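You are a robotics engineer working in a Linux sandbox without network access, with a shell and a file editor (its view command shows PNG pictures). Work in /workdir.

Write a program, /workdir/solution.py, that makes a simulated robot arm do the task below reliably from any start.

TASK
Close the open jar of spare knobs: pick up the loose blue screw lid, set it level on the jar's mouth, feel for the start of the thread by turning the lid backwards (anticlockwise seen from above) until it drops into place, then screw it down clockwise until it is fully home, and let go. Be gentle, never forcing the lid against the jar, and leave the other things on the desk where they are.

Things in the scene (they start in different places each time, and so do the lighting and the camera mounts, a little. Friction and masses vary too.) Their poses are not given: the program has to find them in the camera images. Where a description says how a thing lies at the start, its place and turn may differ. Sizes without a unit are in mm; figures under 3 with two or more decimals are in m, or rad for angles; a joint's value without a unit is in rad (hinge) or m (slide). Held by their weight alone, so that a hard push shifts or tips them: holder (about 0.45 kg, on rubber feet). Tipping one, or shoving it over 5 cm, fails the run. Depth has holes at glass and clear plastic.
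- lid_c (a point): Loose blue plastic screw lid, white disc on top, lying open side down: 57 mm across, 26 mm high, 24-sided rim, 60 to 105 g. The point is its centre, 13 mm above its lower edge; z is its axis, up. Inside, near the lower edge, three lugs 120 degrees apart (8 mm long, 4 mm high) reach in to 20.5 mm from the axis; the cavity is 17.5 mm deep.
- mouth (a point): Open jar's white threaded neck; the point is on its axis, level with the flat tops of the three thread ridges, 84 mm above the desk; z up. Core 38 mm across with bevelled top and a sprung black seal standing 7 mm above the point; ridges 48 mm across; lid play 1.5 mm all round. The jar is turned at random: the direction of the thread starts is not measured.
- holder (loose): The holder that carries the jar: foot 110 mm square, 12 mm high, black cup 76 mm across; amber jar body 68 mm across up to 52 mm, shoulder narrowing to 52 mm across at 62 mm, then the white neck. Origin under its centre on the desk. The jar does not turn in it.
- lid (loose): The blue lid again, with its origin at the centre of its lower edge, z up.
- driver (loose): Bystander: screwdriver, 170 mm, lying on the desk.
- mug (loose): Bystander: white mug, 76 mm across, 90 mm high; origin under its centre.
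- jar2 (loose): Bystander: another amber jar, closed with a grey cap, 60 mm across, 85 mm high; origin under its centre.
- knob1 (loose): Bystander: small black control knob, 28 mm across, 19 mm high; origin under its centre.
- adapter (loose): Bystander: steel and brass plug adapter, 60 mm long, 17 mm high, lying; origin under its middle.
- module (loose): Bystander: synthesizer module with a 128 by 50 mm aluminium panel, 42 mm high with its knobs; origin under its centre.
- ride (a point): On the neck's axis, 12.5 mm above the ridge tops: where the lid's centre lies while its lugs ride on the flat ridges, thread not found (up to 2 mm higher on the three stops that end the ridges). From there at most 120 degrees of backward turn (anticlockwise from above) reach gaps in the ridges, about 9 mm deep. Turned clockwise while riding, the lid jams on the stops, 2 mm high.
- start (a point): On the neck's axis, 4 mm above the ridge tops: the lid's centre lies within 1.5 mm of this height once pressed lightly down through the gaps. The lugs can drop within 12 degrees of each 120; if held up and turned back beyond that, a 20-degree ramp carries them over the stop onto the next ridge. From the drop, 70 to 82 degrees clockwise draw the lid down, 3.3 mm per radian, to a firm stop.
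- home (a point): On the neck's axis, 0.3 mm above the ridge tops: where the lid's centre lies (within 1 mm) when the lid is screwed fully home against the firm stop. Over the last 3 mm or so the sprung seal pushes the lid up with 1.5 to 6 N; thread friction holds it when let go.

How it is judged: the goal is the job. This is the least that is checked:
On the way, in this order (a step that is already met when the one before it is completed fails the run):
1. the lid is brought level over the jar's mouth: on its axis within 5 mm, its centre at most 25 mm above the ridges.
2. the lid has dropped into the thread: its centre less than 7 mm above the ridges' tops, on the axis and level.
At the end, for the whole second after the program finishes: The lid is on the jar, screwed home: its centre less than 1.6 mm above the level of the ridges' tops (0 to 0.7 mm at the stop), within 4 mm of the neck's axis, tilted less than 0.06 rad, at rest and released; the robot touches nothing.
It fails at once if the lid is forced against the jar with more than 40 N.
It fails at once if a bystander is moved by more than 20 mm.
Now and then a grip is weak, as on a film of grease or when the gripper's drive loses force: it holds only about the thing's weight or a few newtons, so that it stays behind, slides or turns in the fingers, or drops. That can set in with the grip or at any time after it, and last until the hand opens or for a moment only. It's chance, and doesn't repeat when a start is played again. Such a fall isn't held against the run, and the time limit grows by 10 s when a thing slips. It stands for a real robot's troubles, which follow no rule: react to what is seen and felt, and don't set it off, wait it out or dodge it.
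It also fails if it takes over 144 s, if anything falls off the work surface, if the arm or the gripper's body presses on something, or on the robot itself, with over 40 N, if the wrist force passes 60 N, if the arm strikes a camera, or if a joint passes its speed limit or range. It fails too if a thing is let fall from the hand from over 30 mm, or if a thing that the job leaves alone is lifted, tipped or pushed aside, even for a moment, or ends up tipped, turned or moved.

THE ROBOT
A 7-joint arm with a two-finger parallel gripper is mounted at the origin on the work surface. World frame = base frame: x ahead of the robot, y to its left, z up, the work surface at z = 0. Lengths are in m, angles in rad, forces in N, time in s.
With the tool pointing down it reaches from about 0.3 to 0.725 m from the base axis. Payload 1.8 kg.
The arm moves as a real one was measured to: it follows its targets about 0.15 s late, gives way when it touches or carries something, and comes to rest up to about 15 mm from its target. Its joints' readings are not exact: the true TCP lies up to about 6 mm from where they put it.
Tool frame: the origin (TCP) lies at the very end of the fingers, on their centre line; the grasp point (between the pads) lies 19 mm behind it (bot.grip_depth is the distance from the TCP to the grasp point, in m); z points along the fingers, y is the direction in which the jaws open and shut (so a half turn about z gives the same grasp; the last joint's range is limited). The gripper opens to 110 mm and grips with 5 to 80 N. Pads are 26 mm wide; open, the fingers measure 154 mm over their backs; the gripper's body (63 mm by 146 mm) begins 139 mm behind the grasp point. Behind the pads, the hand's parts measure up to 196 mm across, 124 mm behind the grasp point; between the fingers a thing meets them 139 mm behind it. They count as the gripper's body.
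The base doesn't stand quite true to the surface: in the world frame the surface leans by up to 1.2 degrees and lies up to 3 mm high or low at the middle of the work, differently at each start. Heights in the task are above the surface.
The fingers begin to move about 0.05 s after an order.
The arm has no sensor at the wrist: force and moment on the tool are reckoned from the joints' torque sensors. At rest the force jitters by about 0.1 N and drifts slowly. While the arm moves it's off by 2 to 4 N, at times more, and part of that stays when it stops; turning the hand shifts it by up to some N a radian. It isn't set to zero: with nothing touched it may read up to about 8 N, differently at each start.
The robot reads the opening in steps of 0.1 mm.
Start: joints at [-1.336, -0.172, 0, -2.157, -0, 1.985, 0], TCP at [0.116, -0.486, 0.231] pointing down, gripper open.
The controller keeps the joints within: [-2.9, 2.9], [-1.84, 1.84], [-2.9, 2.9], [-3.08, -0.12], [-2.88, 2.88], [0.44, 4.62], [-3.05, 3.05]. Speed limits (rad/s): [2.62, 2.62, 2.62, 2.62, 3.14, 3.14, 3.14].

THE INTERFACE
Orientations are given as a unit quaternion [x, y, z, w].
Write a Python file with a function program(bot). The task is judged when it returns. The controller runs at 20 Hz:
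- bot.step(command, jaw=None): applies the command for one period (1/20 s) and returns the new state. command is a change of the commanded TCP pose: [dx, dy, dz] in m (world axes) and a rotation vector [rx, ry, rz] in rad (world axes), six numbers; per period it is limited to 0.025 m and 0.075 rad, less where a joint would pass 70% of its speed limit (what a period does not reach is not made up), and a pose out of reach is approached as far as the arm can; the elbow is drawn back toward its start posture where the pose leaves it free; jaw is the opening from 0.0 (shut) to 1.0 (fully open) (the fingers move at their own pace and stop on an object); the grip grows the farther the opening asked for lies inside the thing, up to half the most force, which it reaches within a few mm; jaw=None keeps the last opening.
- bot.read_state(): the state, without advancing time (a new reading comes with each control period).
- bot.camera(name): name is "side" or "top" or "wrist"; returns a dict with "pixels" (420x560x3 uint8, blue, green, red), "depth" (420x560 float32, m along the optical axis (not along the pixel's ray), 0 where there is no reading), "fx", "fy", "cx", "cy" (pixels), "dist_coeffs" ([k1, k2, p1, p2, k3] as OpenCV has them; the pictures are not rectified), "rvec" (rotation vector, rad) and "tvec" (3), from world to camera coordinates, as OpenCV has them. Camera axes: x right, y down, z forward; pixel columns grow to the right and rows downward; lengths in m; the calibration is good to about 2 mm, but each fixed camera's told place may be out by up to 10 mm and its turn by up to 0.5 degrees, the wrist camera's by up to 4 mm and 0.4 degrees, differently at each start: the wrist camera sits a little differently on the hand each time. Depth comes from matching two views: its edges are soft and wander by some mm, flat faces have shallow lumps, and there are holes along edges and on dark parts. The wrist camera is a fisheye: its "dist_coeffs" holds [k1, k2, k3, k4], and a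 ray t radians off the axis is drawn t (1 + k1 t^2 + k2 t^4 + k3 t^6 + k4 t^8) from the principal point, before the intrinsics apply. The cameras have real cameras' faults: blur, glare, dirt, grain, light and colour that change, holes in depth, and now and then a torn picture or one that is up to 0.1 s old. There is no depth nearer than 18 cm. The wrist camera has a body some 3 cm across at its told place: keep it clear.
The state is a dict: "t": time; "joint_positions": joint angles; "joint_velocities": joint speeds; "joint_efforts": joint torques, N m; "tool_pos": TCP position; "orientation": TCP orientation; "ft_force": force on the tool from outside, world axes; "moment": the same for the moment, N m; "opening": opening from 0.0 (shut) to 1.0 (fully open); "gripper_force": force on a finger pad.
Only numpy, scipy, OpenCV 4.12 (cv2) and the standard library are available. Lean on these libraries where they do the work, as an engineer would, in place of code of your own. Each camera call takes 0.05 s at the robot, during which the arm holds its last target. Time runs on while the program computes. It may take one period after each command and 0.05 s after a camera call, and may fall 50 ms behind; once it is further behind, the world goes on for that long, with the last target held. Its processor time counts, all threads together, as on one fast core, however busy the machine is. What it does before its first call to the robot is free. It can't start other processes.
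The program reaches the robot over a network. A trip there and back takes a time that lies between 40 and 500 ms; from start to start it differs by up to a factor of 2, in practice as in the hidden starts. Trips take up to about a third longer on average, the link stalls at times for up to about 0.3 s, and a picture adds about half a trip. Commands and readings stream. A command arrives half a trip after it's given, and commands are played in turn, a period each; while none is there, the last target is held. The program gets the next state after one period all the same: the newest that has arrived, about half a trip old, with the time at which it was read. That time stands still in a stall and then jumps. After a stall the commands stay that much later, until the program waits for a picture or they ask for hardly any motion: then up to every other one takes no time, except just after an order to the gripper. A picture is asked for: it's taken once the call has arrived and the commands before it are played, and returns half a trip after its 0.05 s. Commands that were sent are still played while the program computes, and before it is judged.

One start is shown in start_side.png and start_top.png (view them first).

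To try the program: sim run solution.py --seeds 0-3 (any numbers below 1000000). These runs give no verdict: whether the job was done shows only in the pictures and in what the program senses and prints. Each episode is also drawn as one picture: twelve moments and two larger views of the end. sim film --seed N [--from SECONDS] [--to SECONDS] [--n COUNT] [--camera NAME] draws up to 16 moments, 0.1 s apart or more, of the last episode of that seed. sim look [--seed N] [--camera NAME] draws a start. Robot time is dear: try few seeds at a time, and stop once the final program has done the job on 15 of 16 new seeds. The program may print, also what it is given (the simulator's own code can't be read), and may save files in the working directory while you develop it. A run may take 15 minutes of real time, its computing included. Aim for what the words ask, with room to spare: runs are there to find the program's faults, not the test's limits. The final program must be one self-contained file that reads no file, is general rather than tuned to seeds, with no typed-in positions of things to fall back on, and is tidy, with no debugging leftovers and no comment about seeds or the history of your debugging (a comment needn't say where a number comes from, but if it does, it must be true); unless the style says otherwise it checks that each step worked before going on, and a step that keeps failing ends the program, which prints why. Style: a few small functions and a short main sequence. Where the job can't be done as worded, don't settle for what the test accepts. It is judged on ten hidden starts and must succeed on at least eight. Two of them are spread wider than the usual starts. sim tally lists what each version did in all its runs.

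View /workdir/start_side.png

View /workdir/start_top.png

```bash
cd /workdir; ls -la; sim --help; sim run --help; sim film --help; sim look --help; nproc; python3 -c "import cv2,scipy,numpy;print(cv2.__version__,scipy.__version__,numpy.__version__)"
```

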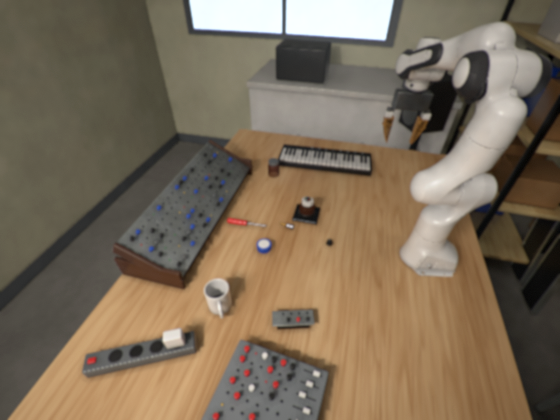

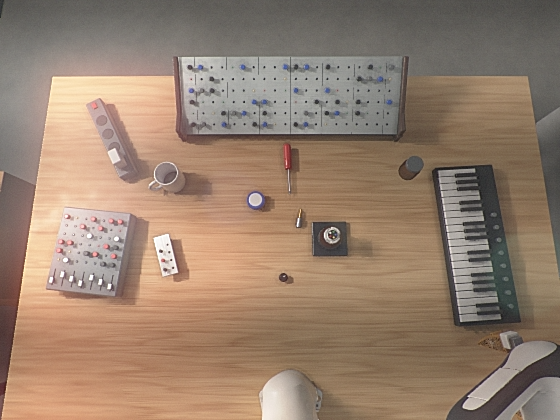

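```text
total 608
drwxr-xr-x  3 agent agent   4096 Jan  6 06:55 .
drwxr-xr-x 23 root  root    4096 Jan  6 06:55 ..
drwxr-xr-x  2 agent agent   4096 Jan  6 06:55 pics
-rw-r--r--  1 agent agent 268996 Jan  1  1970 start_side.png
-rw-r--r--  1 agent agent 336086 Jan  1  1970 start_top.png
usage: sim [-h] {run,look,film,tally} ...

positional arguments:
  {run,look,film,tally}

options:
  -h, --help            show this help message and exit
usage: sim run [-h] [--seeds SEEDS] [--film] program

positional arguments:
  program

options:
  -h, --help     show this help message and exit
  --seeds SEEDS
  --film
usage: sim film [-h] [--seed SEED] [--from START] [--to STOP] [--n N]
                [--camera CAMERA]

options:
  -h, --help       show this help message and exit
  --seed SEED
  --from START
  --to STOP
  --n N
  --camera CAMERA
usage: sim look [-h] [--seed SEED] [--camera CAMERA]

options:
  -h, --help       show this help message and exit
  --seed SEED
  --camera CAMERA
4
4.12.0 1.16.1 2.3.5
```

```bash
cd /workdir; for s in 1 2 3; do sim look --seed $s --camera top; done; sim look --seed 1 --camera wrist; sim tally; ls pics
```

```text
picture: /workdir/pics/look_1.png
picture: /workdir/pics/look_2.png
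picture: /workdir/pics/look_3.png
picture: /workdir/pics/look_4.png
no runs yet
look_1.png
look_2.png
look_3.png
look_4.png
```

View /workdir/pics/look_1.png

View /workdir/pics/look_2.png

View /workdir/pics/look_3.png

View /workdir/pics/look_4.png

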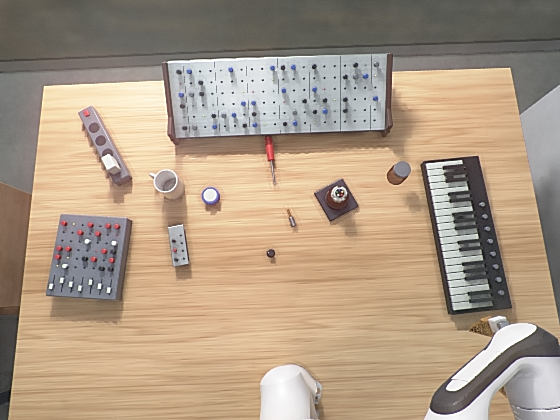

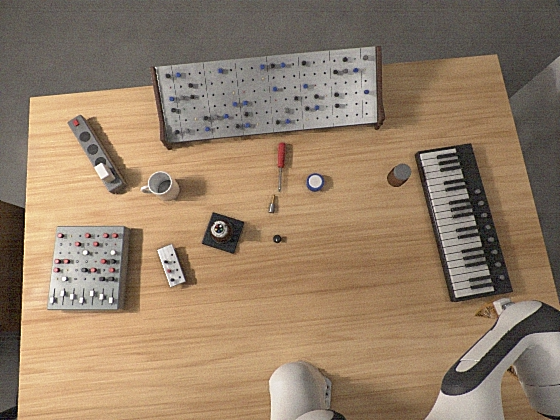

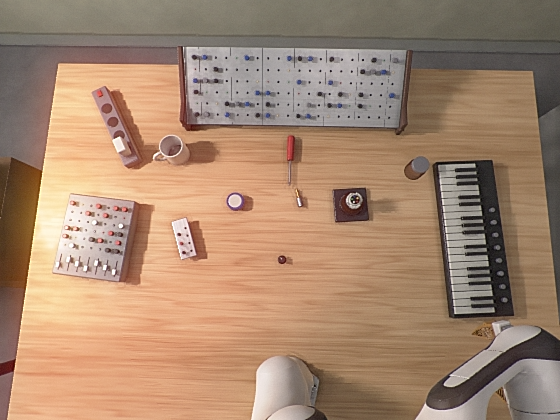

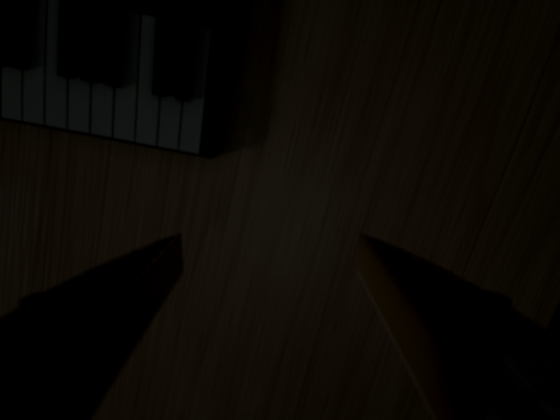

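```bash
cd /workdir; mkdir -p dev; cat > dev/grab.py <<'E'
import pickle, numpy as np, time, os
from scipy.spatial.transform import Rotation as R
def program(bot):
    s=bot.read_state(); print(s, bot.grip_depth)
    d={'s':s}
    for n in ['top','side','wrist']:
        d[n]=bot.camera(n); print(n,bot.read_state()['t'],{k:v for k,v in d[n].items() if k not in('pixels','depth')})
    c=d['wrist']; Rc=R.from_rotvec(np.ravel(c['rvec'])).as_matrix(); pc=-Rc.T@np.ravel(c['tvec'])
    Rt=R.from_quat(s['orientation']).as_matrix()
    print(Rt,Rt.T@(pc-s['tool_pos']), Rt.T@Rc.T)
    i=0
    while os.path.exists(f'/workdir/dev/g{i}.pkl'): i+=1
    pickle.dump(d,open(f'/workdir/dev/g{i}.pkl','wb'))
E
sim run dev/grab.py --seeds 0-3; ls dev
```

```text
seed 0: ran (3.76 s)
  peaks (forces smoothed over 0.04 s; joint_speed as a share of its limit): {'wrist_N': 0.06, 'joint_speed': 0.0}
  printed:
    {'t': 0.0, 'joint_positions': array([-1.33600346e+00, -1.68569980e-01, -6.93095233e-06, -2.15605997e+00,
           -3.12536013e-07,  1.98534612e+00,  6.17401326e-06]), 'joint_velocities': array([-0.00366526, -0.00118725, -0.0030391 , -0.00010923,  0.00150998,
            0.0055801 ,  0.00059658]), 'joint_efforts': array([ -1.86555194, -29.83910706,  -2.02030666,  28.74832499,
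             0.32124383,   3.86842277,   0.05488721]), 'tool_pos': array([ 0.11634084, -0.48637975,  0.22989509]), 'orientation': array([ 7.85056557e-01, -6.19423162e-01, -8.41263419e-04, -6.64321494e-04]), 'ft_force': array([ 2.67810145,  3.01735112, -4.91819118]), 'moment': array([ 0.50917474, -0.20792028,  0.14758576]), 'gripper_force': 0.0, 'opening': 1.0003529411764707} 0.0189
    top 0.5667 {'fx': 380.52, 'fy': 380.03, 'cx': 282.44875, 'cy': 209.47375, 'dist_coeffs': array([-5.412e-02,  6.110e-02, -9.800e-04, -9.000e-05, -2.060e-02]), 'rvec': array([ 2.0754892 , -2.1382194 ,  0.20870612]), 'tvec': array([0.01130075, 0.54160808, 1.11783177])}
    side 1.3667 {'fx': 293.0, 'fy': 293.0, 'cx': 283.0, 'cy': 217.5, 'dist_coeffs': array([-0.0303,  0.    ,  0.    ,  0.    ,  0.    ]), 'rvec': array([ 0.37847525, -2.7596156 ,  1.23602913]), 'tvec': array([0.51273425, 0.15991694, 1.09682127])}
    wrist 2.1917 {'fx': 370.475, 'fy': 371.40833333333336, 'cx': 279.5, 'cy': 209.5, 'dist_coeffs': array([ 0.36997,  1.08953, -2.08584,  0.91086]), 'rvec': array([-0.3609276 ,  3.067184  ,  0.37940586]), 'tvec': array([-0.00300049,  0.45394734,  0.57936167])}
    [[ 2.32628478e-01 -9.72565547e-01 -4.97886487e-04]
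     [-9.72563311e-01 -2.32629011e-01  2.08525598e-03]
     [-2.14387097e-03 -8.63795815e-07 -9.99997702e-01]] [ 0.08093074  0.00261221 -0.22147878] [[-3.49668771e-04 -9.70341201e-01 -2.41739179e-01]
     [ 9.99999076e-01 -6.56948777e-04  1.19052286e-03]
     [-1.31402364e-03 -2.41738539e-01  9.70340534e-01]]
seed 1: ran (2.84 s)
  peaks (forces smoothed over 0.04 s; joint_speed as a share of its limit): {'wrist_N': 0.07, 'joint_speed': 0.0}
  printed:
    {'t': 0.0, 'joint_positions': array([-1.33599945e+00, -1.68583393e-01, -1.03303567e-04, -2.15606951e+00,
            8.47169512e-07,  1.98535308e+00, -1.84955316e-06]), 'joint_velocities': array([-0.0032283 , -0.00013037,  0.00354172,  0.00284183,  0.00220515,
            0.00212694,  0.00203861]), 'joint_efforts': array([  1.04028732, -28.70733734,   0.99603095,  25.3056106 ,
             0.86718197,   2.36383315,  -0.09278058]), 'tool_pos': array([ 0.11629846, -0.4863896 ,  0.2298979 ]), 'orientation': array([ 7.85030725e-01, -6.19455909e-01, -8.31643405e-04, -6.67772819e-04]), 'ft_force': array([-0.13912106, -4.39516113, -1.30919632]), 'moment': array([-0.00332479, -0.01478406,  0.01152247]), 'gripper_force': 0.0, 'opening': 1.0003529411764707} 0.0189
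    top 0.3583 {'fx': 380.52, 'fy': 380.03, 'cx': 282.44875, 'cy': 209.47375, 'dist_coeffs': array([-5.412e-02,  6.110e-02, -9.800e-04, -9.000e-05, -2.060e-02]), 'rvec': array([ 2.06938746, -2.1563217 ,  0.20546595]), 'tvec': array([0.03786331, 0.53299945, 1.14123436])}
    side 0.875 {'fx': 293.0, 'fy': 293.0, 'cx': 283.0, 'cy': 217.5, 'dist_coeffs': array([-0.0303,  0.    ,  0.    ,  0.    ,  0.    ]), 'rvec': array([ 0.32343711, -2.76577272,  1.24108159]), 'tvec': array([0.5183195 , 0.13703896, 1.12344513])}
    wrist 1.3917 {'fx': 370.475, 'fy': 371.40833333333336, 'cx': 279.5, 'cy': 209.5, 'dist_coeffs': array([ 0.36997,  1.08953, -2.08584,  0.91086]), 'rvec': array([-0.36079708,  3.06722674,  0.37940182]), 'tvec': array([-0.00299636,  0.45394602,  0.57936579])}
    [[ 2.32547369e-01 -9.72584954e-01 -4.78419611e-04]
     [-9.72582732e-01 -2.32547861e-01  2.07877720e-03]
     [-2.13304289e-03 -1.81115171e-05 -9.99997725e-01]] [ 0.0809296   0.00261248 -0.22148394] [[-3.55256007e-04 -9.70340469e-01 -2.41742110e-01]
     [ 9.99999071e-01 -6.62928709e-04  1.19139722e-03]
     [-1.31631872e-03 -2.41741462e-01  9.70339803e-01]]
seed 2: ran (3.75 s)
  peaks (forces smoothed over 0.04 s; joint_speed as a share of its limit): {'wrist_N': 0.07, 'joint_speed': 0.0}
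  printed:
    {'t': 0.0, 'joint_positions': array([-1.33599387e+00, -1.68562335e-01,  3.43140557e-06, -2.15605904e+00,
           -3.51508296e-06,  1.98536087e+00,  8.61603654e-07]), 'joint_velocities': array([ 0.00217357,  0.00108774,  0.00185265, -0.00245508,  0.00193204,
            0.00061849,  0.00055269]), 'joint_efforts': array([ -0.0533825 , -29.53822048,  -0.16924607,  27.64910209,
             0.44720348,   3.09113761,  -0.07250263]), 'tool_pos': array([ 0.11635053, -0.48638232,  0.22989299]), 'orientation': array([ 7.85064740e-01, -6.19412797e-01, -8.39558406e-04, -6.59993107e-04]), 'ft_force': array([-0.21927732, -0.42624426, -4.62480752]), 'moment': array([ 0.06776401, -0.35507891,  0.0262644 ]), 'gripper_force': 0.0, 'opening': 1.0003529411764707} 0.0189
    top 0.525 {'fx': 380.52, 'fy': 380.03, 'cx': 282.44875, 'cy': 209.47375, 'dist_coeffs': array([-5.412e-02,  6.110e-02, -9.800e-04, -9.000e-05, -2.060e-02]), 'rvec': array([ 1.99059356, -2.21521941,  0.22863289]), 'tvec': array([0.05575694, 0.54231211, 1.13862077])}
    side 1.35 {'fx': 293.0, 'fy': 293.0, 'cx': 283.0, 'cy': 217.5, 'dist_coeffs': array([-0.0303,  0.    ,  0.    ,  0.    ,  0.    ]), 'rvec': array([ 0.36716101, -2.74873183,  1.21253822]), 'tvec': array([0.53285489, 0.15713715, 1.12679105])}
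    wrist 2.1917 {'fx': 370.475, 'fy': 371.40833333333336, 'cx': 279.5, 'cy': 209.5, 'dist_coeffs': array([ 0.36997,  1.08953, -2.08584,  0.91086]), 'rvec': array([-0.36094693,  3.06717738,  0.37940733]), 'tvec': array([-0.00300198,  0.45394352,  0.5793656 ])}
    [[ 2.32654164e-01 -9.72559401e-01 -5.00599051e-04]
     [-9.72557185e-01 -2.32654703e-01  2.07634108e-03]
     [-2.13583176e-03  3.79180607e-06 -9.99997719e-01]] [ 0.08092577  0.00261697 -0.22148392] [[-3.62848775e-04 -9.70338825e-01 -2.41748697e-01]
     [ 9.99999074e-01 -6.69180205e-04  1.18504504e-03]
     [-1.31166865e-03 -2.41748043e-01  9.70338169e-01]]
seed 3: ran (3.76 s)
  peaks (forces smoothed over 0.04 s; joint_speed as a share of its limit): {'wrist_N': 0.06, 'joint_speed': 0.0}
  printed:
    {'t': 0.0, 'joint_positions': array([-1.33599775e+00, -1.68585531e-01, -1.14612081e-05, -2.15606334e+00,
            6.40266580e-06,  1.98535180e+00,  2.13491122e-06]), 'joint_velocities': array([ 3.01567123e-04,  1.97633908e-03, -5.47183179e-04, -2.04499470e-03,
           -1.34181869e-04, -1.95207588e-03,  5.73313061e-05]), 'joint_efforts': array([-1.65598669e+00, -2.63294916e+01, -1.91415164e+00,  2.45042084e+01,
            5.19920221e-01,  2.52895182e+00, -1.86662701e-02]), 'tool_pos': array([ 0.11634388, -0.48638122,  0.22990177]), 'orientation': array([ 7.85057363e-01, -6.19422155e-01, -8.32113784e-04, -6.61501201e-04]), 'ft_force': array([1.88591506, 0.99994181, 2.14404003]), 'moment': array([-0.02609036, -0.13060777,  0.07030263]), 'gripper_force': 0.0, 'opening': 1.0003529411764707} 0.0189
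    top 0.5667 {'fx': 380.52, 'fy': 380.03, 'cx': 282.44875, 'cy': 209.47375, 'dist_coeffs': array([-5.412e-02,  6.110e-02, -9.800e-04, -9.000e-05, -2.060e-02]), 'rvec': array([ 2.13365334, -2.08637725,  0.2014511 ]), 'tvec': array([0.0079959 , 0.51897786, 1.14282358])}
    side 1.3833 {'fx': 293.0, 'fy': 293.0, 'cx': 283.0, 'cy': 217.5, 'dist_coeffs': array([-0.0303,  0.    ,  0.    ,  0.    ,  0.    ]), 'rvec': array([ 0.33984936, -2.71364783,  1.28410551]), 'tvec': array([0.5004766 , 0.16053502, 1.10801052])}
    wrist 2.2 {'fx': 370.475, 'fy': 371.40833333333336, 'cx': 279.5, 'cy': 209.5, 'dist_coeffs': array([ 0.36997,  1.08953, -2.08584,  0.91086]), 'rvec': array([-0.36093216,  3.06718671,  0.37938576]), 'tvec': array([-0.00300082,  0.45394813,  0.57936492])}
    [[ 2.32631003e-01 -9.72564949e-01 -4.87017108e-04]
     [-9.72562747e-01 -2.32631513e-01  2.06949220e-03]
     [-2.12601111e-03 -7.77335045e-06 -9.99997740e-01]] [ 0.08092821  0.00261201 -0.22148121] [[-3.49457991e-04 -9.70340044e-01 -2.41743826e-01]
     [ 9.99999066e-01 -6.58528643e-04  1.19771021e-03]
     [-1.32138141e-03 -2.41743181e-01  9.70339368e-01]]
4 run
g0.pkl
g1.pkl
g2.pkl
g3.pkl
grab.py
```

```bash
cd /workdir; cat > dev/v1.py <<'E'
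import pickle,numpy as np,cv2
from scipy.spatial.transform import Rotation as R
def cloud(c):
    K=np.array([[c['fx'],0,c['cx']],[0,c['fy'],c['cy']],[0,0,1]])
    u,v=np.meshgrid(np.arange(560.),np.arange(420.)); p=np.stack([u,v],-1).reshape(-1,1,2)
    D=np.array(c['dist_coeffs'])
    n=(cv2.fisheye.undistortPoints(p,K,D) if len(D)==4 else cv2.undistortPoints(p,K,D)).reshape(420,560,2)
    X=np.dstack([n,np.ones((420,560))])*c['depth'][...,None]
    Rc=R.from_rotvec(c['rvec']).as_matrix()
    return (X-c['tvec'])@Rc
rows=[]
for i in range(4):
    d=pickle.load(open(f'dev/g{i}.pkl','rb')); c=d['top']; P=cloud(c)
    print(-R.from_rotvec(c['rvec']).as_matrix().T@c['tvec'],-R.from_rotvec(d['side']['rvec']).as_matrix().T@d['side']['tvec'])
    h=cv2.applyColorMap(np.clip((P[...,2]+.02)/.13*255,0,255).astype(np.uint8),cv2.COLORMAP_TURBO); h[c['depth']==0]=0
    rows.append(np.hstack([cv2.resize(x[130:300,130:440],None,fx=2.5,fy=2.5,interpolation=cv2.INTER_NEAREST) for x in (c['pixels'],h)]))
cv2.imwrite('dev/o.png',np.vstack(rows))
E
python3 dev/v1.py
```

View /workdir/dev/o.png

```text
[0.29645756 0.01328132 1.22469361] [0.33418655 0.84745703 0.84835115]
[0.28680915 0.00991613 1.22935377] [0.31446604 0.84080226 0.87888974]
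[0.27934064 0.00336887 1.22368507] [0.28339948 0.85551073 0.83169812]
[ 0.2990696  -0.01356238  1.20556556] [0.32076331 0.82328114 0.843093  ]
```

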